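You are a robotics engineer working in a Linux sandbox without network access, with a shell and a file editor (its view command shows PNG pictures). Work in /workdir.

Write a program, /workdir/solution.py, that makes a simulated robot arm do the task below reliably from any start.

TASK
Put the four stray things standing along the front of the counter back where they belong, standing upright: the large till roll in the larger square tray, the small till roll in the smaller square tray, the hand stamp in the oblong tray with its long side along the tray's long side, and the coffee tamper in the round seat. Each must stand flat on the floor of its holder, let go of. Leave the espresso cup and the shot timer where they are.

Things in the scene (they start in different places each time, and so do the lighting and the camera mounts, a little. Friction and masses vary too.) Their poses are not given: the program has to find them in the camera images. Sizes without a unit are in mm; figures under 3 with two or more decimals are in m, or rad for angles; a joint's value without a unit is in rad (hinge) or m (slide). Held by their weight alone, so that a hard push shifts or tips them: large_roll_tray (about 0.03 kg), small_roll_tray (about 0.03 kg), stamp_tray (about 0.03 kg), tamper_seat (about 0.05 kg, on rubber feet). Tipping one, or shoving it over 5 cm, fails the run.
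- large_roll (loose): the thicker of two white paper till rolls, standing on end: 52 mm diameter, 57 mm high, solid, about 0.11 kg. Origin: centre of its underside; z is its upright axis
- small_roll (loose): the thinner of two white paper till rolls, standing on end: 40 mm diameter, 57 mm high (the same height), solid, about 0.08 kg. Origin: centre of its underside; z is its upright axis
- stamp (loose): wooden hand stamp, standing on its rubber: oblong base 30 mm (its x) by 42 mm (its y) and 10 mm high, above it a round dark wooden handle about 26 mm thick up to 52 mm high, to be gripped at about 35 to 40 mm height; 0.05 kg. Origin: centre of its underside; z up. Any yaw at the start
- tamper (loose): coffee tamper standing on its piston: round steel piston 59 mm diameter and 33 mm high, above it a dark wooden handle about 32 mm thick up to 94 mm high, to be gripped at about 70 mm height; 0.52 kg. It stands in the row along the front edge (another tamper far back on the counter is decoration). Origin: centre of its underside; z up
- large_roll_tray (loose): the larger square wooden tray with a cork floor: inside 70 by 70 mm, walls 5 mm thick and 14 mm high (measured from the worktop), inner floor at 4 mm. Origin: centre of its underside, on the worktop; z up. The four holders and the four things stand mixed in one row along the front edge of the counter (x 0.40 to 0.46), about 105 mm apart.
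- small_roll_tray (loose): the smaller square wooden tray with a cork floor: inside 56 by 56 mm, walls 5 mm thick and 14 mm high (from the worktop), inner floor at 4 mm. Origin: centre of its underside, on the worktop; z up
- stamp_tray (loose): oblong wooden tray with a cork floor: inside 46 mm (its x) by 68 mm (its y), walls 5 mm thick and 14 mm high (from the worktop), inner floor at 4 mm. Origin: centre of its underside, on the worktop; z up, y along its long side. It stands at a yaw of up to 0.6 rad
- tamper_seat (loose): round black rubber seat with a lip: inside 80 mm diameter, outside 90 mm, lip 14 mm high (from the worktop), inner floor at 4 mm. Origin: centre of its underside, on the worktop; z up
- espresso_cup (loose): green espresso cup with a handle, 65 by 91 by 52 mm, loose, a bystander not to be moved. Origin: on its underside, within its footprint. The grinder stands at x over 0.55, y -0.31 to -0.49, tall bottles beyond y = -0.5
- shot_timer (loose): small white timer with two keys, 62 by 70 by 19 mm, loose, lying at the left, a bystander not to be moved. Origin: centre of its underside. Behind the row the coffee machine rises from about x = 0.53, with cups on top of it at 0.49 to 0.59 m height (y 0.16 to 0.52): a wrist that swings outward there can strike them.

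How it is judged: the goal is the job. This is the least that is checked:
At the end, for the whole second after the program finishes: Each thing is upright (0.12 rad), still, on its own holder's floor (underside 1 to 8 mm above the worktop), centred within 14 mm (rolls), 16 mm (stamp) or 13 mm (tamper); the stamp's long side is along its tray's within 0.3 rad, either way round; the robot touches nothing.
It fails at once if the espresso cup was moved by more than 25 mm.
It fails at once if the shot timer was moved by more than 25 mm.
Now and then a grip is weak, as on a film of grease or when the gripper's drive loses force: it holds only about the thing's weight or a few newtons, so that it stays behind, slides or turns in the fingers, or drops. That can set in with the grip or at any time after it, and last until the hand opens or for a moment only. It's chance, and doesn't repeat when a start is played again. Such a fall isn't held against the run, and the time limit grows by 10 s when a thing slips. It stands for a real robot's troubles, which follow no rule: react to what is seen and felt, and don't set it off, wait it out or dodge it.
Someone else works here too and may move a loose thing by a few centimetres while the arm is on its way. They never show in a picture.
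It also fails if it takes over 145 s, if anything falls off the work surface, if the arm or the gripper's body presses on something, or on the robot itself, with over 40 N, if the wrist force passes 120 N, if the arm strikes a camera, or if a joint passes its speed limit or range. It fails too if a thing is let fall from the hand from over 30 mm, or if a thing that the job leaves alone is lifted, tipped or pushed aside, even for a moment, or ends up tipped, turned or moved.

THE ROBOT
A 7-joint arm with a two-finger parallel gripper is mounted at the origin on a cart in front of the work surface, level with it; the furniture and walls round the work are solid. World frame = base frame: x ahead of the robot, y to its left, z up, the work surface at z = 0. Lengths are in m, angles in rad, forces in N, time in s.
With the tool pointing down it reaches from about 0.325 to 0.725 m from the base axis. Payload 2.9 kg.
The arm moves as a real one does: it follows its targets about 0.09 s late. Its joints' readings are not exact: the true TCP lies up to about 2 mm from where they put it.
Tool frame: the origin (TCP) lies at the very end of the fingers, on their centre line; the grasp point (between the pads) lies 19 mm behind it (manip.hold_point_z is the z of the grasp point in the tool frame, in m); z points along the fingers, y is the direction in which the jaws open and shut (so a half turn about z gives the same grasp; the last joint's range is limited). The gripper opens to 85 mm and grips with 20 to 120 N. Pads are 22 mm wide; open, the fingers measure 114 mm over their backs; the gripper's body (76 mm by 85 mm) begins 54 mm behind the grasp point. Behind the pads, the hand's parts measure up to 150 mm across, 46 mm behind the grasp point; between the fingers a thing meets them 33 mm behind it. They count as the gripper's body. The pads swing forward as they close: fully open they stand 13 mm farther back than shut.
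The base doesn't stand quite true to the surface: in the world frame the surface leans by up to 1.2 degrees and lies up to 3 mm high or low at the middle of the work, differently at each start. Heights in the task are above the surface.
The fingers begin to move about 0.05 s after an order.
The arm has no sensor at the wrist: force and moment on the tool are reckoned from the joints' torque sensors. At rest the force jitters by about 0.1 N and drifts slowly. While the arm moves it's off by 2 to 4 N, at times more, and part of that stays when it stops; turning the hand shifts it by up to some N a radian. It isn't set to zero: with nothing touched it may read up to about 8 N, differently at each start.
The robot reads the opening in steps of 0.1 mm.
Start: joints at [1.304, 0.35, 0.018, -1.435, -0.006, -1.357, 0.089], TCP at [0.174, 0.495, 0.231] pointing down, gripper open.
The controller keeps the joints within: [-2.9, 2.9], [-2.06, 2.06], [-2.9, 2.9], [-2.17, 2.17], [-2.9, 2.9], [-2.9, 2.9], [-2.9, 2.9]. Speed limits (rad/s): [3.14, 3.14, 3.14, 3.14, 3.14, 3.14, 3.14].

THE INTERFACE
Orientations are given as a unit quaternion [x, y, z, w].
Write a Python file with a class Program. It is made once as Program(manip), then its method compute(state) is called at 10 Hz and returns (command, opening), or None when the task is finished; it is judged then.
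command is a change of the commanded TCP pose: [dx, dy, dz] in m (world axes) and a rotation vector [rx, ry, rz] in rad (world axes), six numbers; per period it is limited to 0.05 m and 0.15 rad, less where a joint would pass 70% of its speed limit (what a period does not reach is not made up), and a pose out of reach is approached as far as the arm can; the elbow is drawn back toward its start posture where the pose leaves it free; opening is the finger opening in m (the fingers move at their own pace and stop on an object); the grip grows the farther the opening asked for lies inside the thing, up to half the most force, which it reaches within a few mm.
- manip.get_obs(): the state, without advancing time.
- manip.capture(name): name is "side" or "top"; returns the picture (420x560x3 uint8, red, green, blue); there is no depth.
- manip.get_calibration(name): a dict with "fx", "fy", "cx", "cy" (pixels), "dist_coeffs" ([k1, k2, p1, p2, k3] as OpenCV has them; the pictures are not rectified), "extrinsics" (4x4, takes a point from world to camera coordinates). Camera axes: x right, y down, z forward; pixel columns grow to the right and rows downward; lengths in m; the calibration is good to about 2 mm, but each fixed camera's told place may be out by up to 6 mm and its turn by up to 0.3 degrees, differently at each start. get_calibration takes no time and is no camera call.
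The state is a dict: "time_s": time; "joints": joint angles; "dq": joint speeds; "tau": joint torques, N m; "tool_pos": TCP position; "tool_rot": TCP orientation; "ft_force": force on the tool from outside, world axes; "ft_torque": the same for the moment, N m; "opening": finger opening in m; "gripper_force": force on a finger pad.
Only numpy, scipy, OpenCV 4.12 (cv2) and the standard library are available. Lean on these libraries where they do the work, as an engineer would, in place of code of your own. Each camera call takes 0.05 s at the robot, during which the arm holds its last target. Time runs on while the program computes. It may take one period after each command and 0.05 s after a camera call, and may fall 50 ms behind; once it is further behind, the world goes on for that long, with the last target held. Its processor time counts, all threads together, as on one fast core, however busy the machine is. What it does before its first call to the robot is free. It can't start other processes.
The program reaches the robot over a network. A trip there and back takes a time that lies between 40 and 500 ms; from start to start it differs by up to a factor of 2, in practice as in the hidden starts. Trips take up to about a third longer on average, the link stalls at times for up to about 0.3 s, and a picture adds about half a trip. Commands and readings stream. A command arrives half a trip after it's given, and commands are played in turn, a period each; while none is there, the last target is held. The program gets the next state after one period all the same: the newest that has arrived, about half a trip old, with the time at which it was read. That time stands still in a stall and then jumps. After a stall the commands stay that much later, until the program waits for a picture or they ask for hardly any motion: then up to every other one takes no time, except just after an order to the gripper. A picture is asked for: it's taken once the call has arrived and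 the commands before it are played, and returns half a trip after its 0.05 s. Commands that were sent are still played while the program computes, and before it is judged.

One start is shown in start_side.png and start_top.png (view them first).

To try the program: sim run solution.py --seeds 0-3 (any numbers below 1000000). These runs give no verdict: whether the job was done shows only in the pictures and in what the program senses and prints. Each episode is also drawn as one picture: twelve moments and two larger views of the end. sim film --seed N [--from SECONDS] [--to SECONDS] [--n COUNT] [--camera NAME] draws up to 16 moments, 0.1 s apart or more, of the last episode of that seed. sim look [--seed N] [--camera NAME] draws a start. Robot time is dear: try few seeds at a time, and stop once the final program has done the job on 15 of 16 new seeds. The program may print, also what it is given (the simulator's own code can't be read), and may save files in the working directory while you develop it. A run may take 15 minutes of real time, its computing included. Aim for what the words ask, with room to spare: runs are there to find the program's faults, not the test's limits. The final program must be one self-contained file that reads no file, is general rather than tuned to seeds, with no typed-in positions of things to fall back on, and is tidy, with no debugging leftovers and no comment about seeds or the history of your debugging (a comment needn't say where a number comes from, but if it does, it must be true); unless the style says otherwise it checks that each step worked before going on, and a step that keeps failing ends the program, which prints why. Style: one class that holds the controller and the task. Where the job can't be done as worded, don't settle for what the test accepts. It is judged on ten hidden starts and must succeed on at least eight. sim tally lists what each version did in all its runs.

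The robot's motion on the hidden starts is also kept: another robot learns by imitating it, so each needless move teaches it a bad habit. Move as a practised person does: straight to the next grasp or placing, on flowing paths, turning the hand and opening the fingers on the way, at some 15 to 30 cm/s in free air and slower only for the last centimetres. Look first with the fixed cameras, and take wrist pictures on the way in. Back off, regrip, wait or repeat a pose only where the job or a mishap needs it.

View /workdir/start_side.png

View /workdir/start_top.png

```bash
cd /workdir; ls -la; sim --help; sim run --help; sim look --help; sim film --help; nproc; python3 -c "import cv2,scipy,numpy;print(cv2.__version__,scipy.__version__,numpy.__version__)"
```

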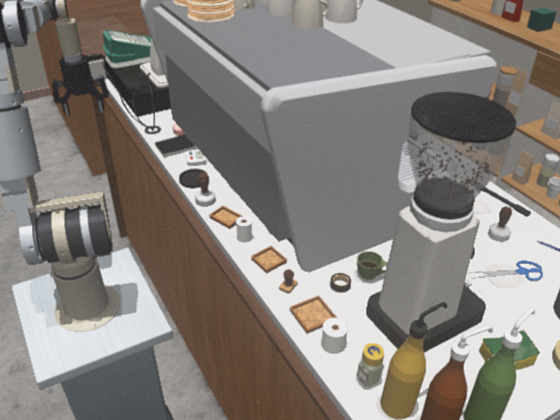

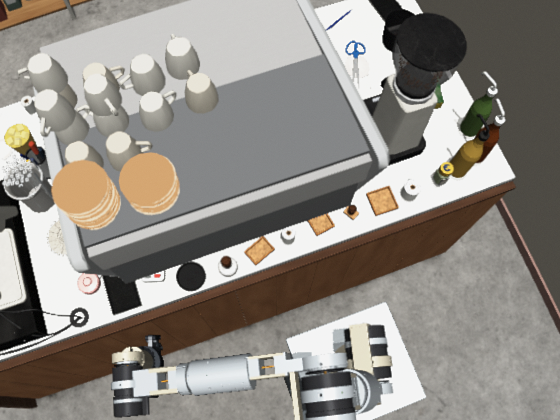

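```text
total 744
drwxr-xr-x  3 agent agent   4096 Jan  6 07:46 .
drwxr-xr-x 23 root  root    4096 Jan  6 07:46 ..
drwxr-xr-x  2 agent agent   4096 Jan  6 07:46 pics
-rw-r--r--  1 agent agent 404410 Jan  1  1970 start_side.png
-rw-r--r--  1 agent agent 343279 Jan  1  1970 start_top.png
usage: sim [-h] {run,look,film,tally} ...

positional arguments:
  {run,look,film,tally}

options:
  -h, --help            show this help message and exit
usage: sim run [-h] [--seeds SEEDS] [--film] program

positional arguments:
  program

options:
  -h, --help     show this help message and exit
  --seeds SEEDS
  --film
usage: sim look [-h] [--seed SEED] [--camera CAMERA]

options:
  -h, --help       show this help message and exit
  --seed SEED
  --camera CAMERA
usage: sim film [-h] [--seed SEED] [--from START] [--to STOP] [--n N]
                [--camera CAMERA]

options:
  -h, --help       show this help message and exit
  --seed SEED
  --from START
  --to STOP
  --n N
  --camera CAMERA
4
4.12.0 1.16.1 2.3.5
```

```bash
cd /workdir; ls pics; for s in 1 2 3; do sim look --seed $s; done; ls pics; python3 -c "
import cv2
a=cv2.imread('start_side.png');b=cv2.imread('start_top.png')
cv2.imwrite('a.png',cv2.resize(a[130:380,150:400],None,fx=4.5,fy=4.5,interpolation=cv2.INTER_CUBIC))
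cv2.imwrite('b.png',cv2.resize(b[160:320,130:450],None,fx=5,fy=5,interpolation=cv2.INTER_CUBIC))"; sim tally
```

View /workdir/a.png

View /workdir/b.png

```text
picture: /workdir/pics/look_1.png
picture: /workdir/pics/look_2.png
picture: /workdir/pics/look_3.png
look_1.png
look_2.png
look_3.png
no runs yet
```

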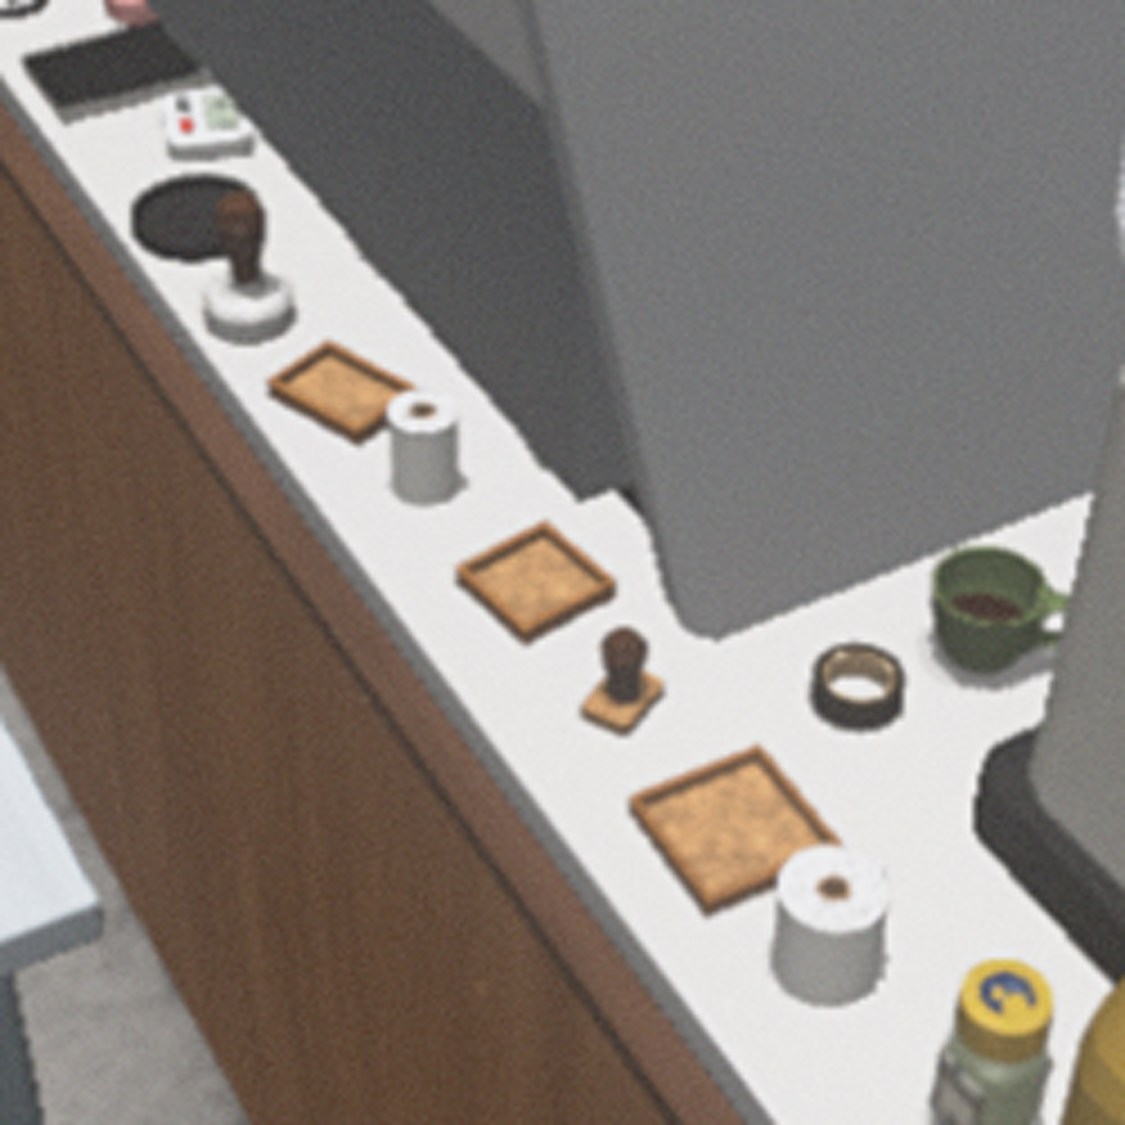

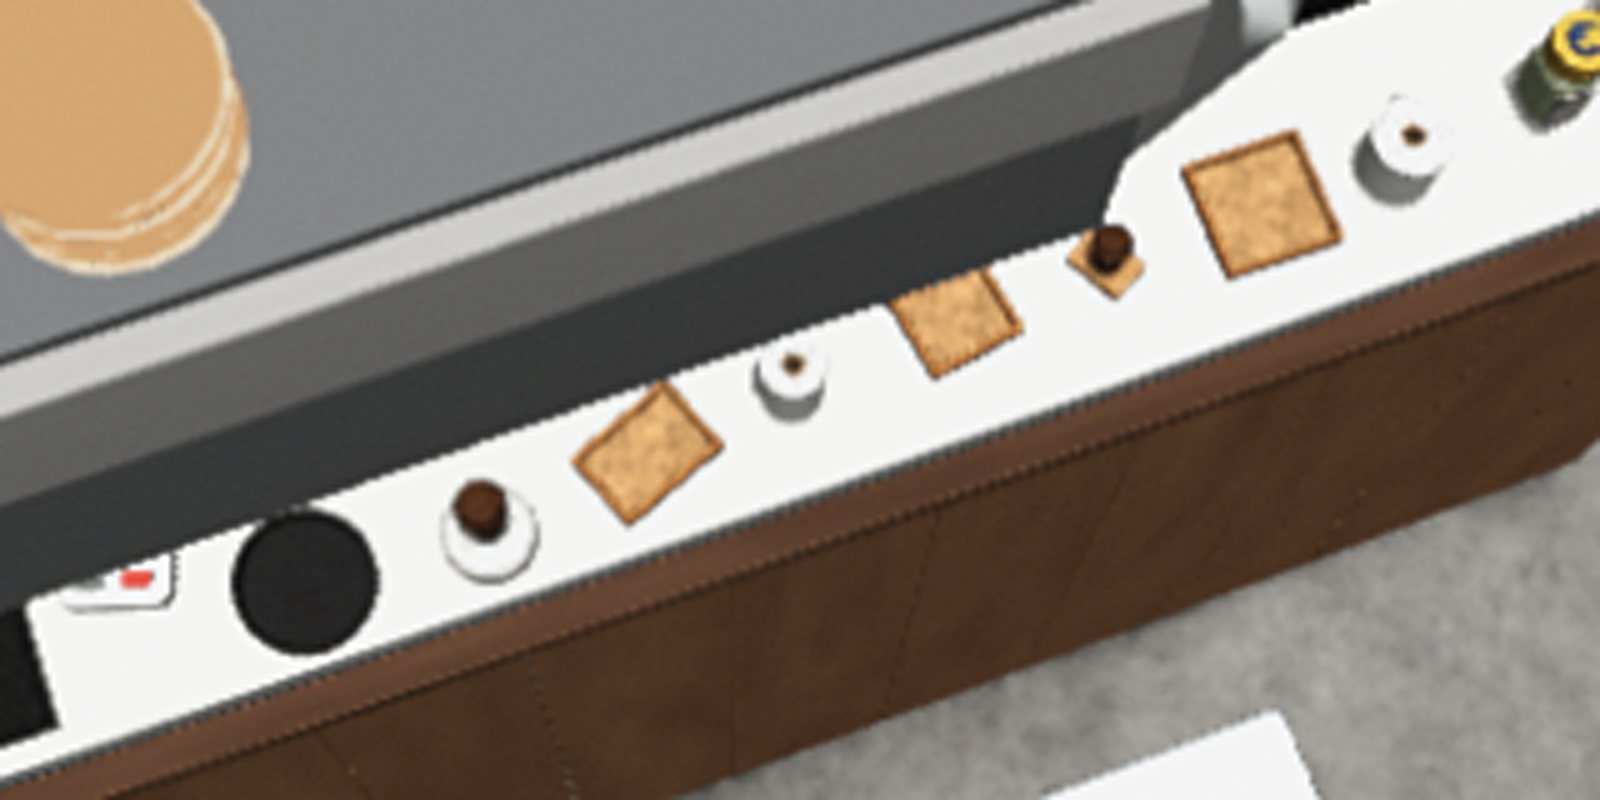

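View /workdir/pics/look_1.png

View /workdir/pics/look_2.png

View /workdir/pics/look_3.png

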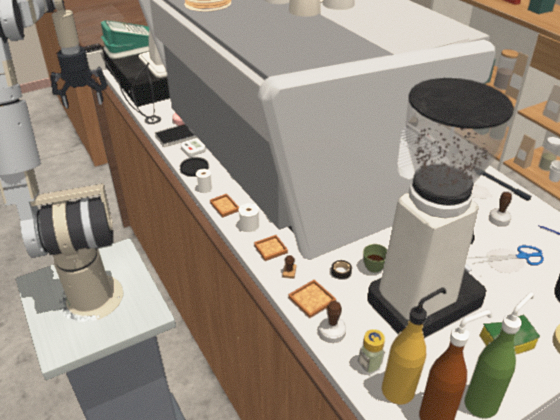

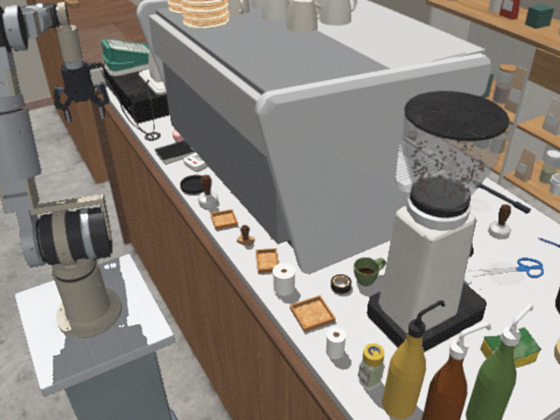

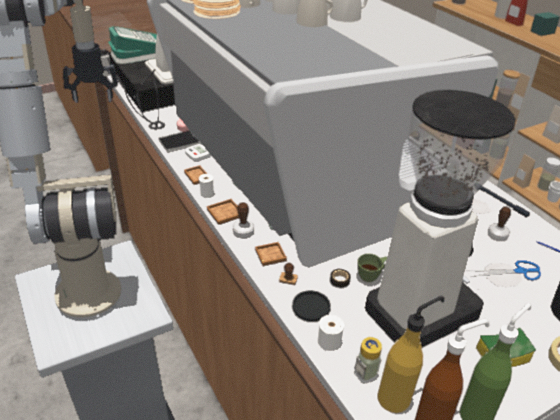

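```bash
cd /workdir; mkdir -p data; cat > probe.py <<'E'
import numpy as np, pickle, time, os
class Program:
    def __init__(s,m):
        s.m=m; s.n=0
    def compute(s,st):
        m=s.m
        d={'state':st}
        t=[m.get_obs()['time_s']]
        for c in ('side','top'):
            d[c]=m.capture(c); d[c+'_cal']=m.get_calibration(c); t.append(m.get_obs()['time_s'])
        d['side2']=m.capture('side')
        n=len(os.listdir('/workdir/data'))
        pickle.dump(d,open('/workdir/data/p%d_%d.pkl'%(n,int(d['top'].sum())%1000),'wb'))
        np.set_printoptions(precision=4,suppress=True)
        print(n,t,m.hold_point_z,[a for a in dir(m) if a[0]!='_'])
        if n==0: print(st,d['side_cal'],d['top_cal'])
        return None
E
sim run probe.py --seeds 0-0;  sim run probe.py --seeds 1-7; ls data pics
```

```text
seed 0: ran (1.92 s)
  peaks (forces smoothed over 0.04 s; joint_speed as a share of its limit): {'wrist_N': 0.02, 'joint_speed': 0.0}
  printed:
    0 [0.0, 0.1417, 0.3833] -0.0187 ['Unreachable', 'capture', 'get_calibration', 'get_obs', 'hold_point_z']
    {'time_s': 0.0, 'joints': array([ 1.3017,  0.3498,  0.0223, -1.4347, -0.0011, -1.3557,  0.091 ]), 'dq': array([-0.0011, -0.0011, -0.0007,  0.0013,  0.0002, -0.0001,  0.    ]), 'tau': array([  0.4499, -36.6237,  -1.2111,  17.3595,  -0.8798,  -0.5246,
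            -0.0752]), 'tool_pos': array([0.1717, 0.4967, 0.2308]), 'tool_rot': array([ 0.8162,  0.5777, -0.0016, -0.003 ]), 'ft_force': array([ 1.2643,  1.1852, -1.9058]), 'ft_torque': array([ 0.1431, -0.2955, -0.0906]), 'gripper_force': 0.0, 'opening': 0.08544500000000001} {'fx': 555.1187007192103, 'fy': 555.1187007192103, 'cx': 274.9174852890423, 'cy': 212.50552522593082, 'dist_coeffs': array([-0.0895,  0.    ,  0.    ,  0.    ,  0.    ]), 'extrinsics': array([[ 0.861 , -0.508 , -0.0258, -0.4265],
           [-0.3231, -0.5072, -0.799 ,  0.2169],
           [ 0.3928,  0.6962, -0.6008,  1.2779],
           [ 0.    ,  0.    ,  0.    ,  1.    ]])} {'fx': 559.01634960781, 'fy': 559.01634960781, 'cx': 274.6855446090438, 'cy': 209.0062634628577, 'dist_coeffs': array([-0.1391,  0.    ,  0.    ,  0.    ,  0.    ]), 'extrinsics': array([[-0.3527, -0.9357, -0.0078,  0.2463],
           [-0.8776,  0.3337, -0.3441,  0.4636],
           [ 0.3246, -0.1145, -0.9389,  1.5731],
           [ 0.    ,  0.    ,  0.    ,  1.    ]])}
1 run
seed 1: ran (1.94 s)
  peaks (forces smoothed over 0.04 s; joint_speed as a share of its limit): {'wrist_N': 1.06, 'joint_speed': 0.0}
  printed:
    3 [0.0, 0.15, 0.375] -0.0187 ['Unreachable', 'capture', 'get_calibration', 'get_obs', 'hold_point_z']
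seed 2: ran (1.91 s)
  peaks (forces smoothed over 0.04 s; joint_speed as a share of its limit): {'wrist_N': 0.02, 'joint_speed': 0.0}
  printed:
    1 [0.0, 0.2333, 0.3917] -0.0187 ['Unreachable', 'capture', 'get_calibration', 'get_obs', 'hold_point_z']
seed 3: ran (1.93 s)
  peaks (forces smoothed over 0.04 s; joint_speed as a share of its limit): {'wrist_N': 0.28, 'joint_speed': 0.0}
  printed:
    2 [0.0, 0.15, 0.3833] -0.0187 ['Unreachable', 'capture', 'get_calibration', 'get_obs', 'hold_point_z']
seed 4: ran (1.71 s)
  peaks (forces smoothed over 0.04 s; joint_speed as a share of its limit): {'wrist_N': 0.2, 'joint_speed': 0.01}
  printed:
    4 [0.0, 0.1083, 0.25] -0.0187 ['Unreachable', 'capture', 'get_calibration', 'get_obs', 'hold_point_z']
seed 5: ran (1.96 s)
  peaks (forces smoothed over 0.04 s; joint_speed as a share of its limit): {'wrist_N': 0.02, 'joint_speed': 0.0}
  printed:
    6 [0.0, 0.1, 0.475] -0.0187 ['Unreachable', 'capture', 'get_calibration', 'get_obs', 'hold_point_z']
seed 6: ran (1.72 s)
  peaks (forces smoothed over 0.04 s; joint_speed as a share of its limit): {'wrist_N': 0.46, 'joint_speed': 0.01}
  printed:
    5 [0.0, 0.1083, 0.2667] -0.0187 ['Unreachable', 'capture', 'get_calibration', 'get_obs', 'hold_point_z']
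seed 7: ran (1.78 s)
  peaks (forces smoothed over 0.04 s; joint_speed as a share of its limit): {'wrist_N': 0.15, 'joint_speed': 0.0}
  printed:
    7 [0.0, 0.1167, 0.2917] -0.0187 ['Unreachable', 'capture', 'get_calibration', 'get_obs', 'hold_point_z']
7 run
data:
p0_857.pkl
p1_560.pkl
p2_814.pkl
p3_435.pkl
p4_56.pkl
p5_439.pkl
p6_495.pkl
p7_765.pkl

pics:
look_1.png
look_2.png
look_3.png
```

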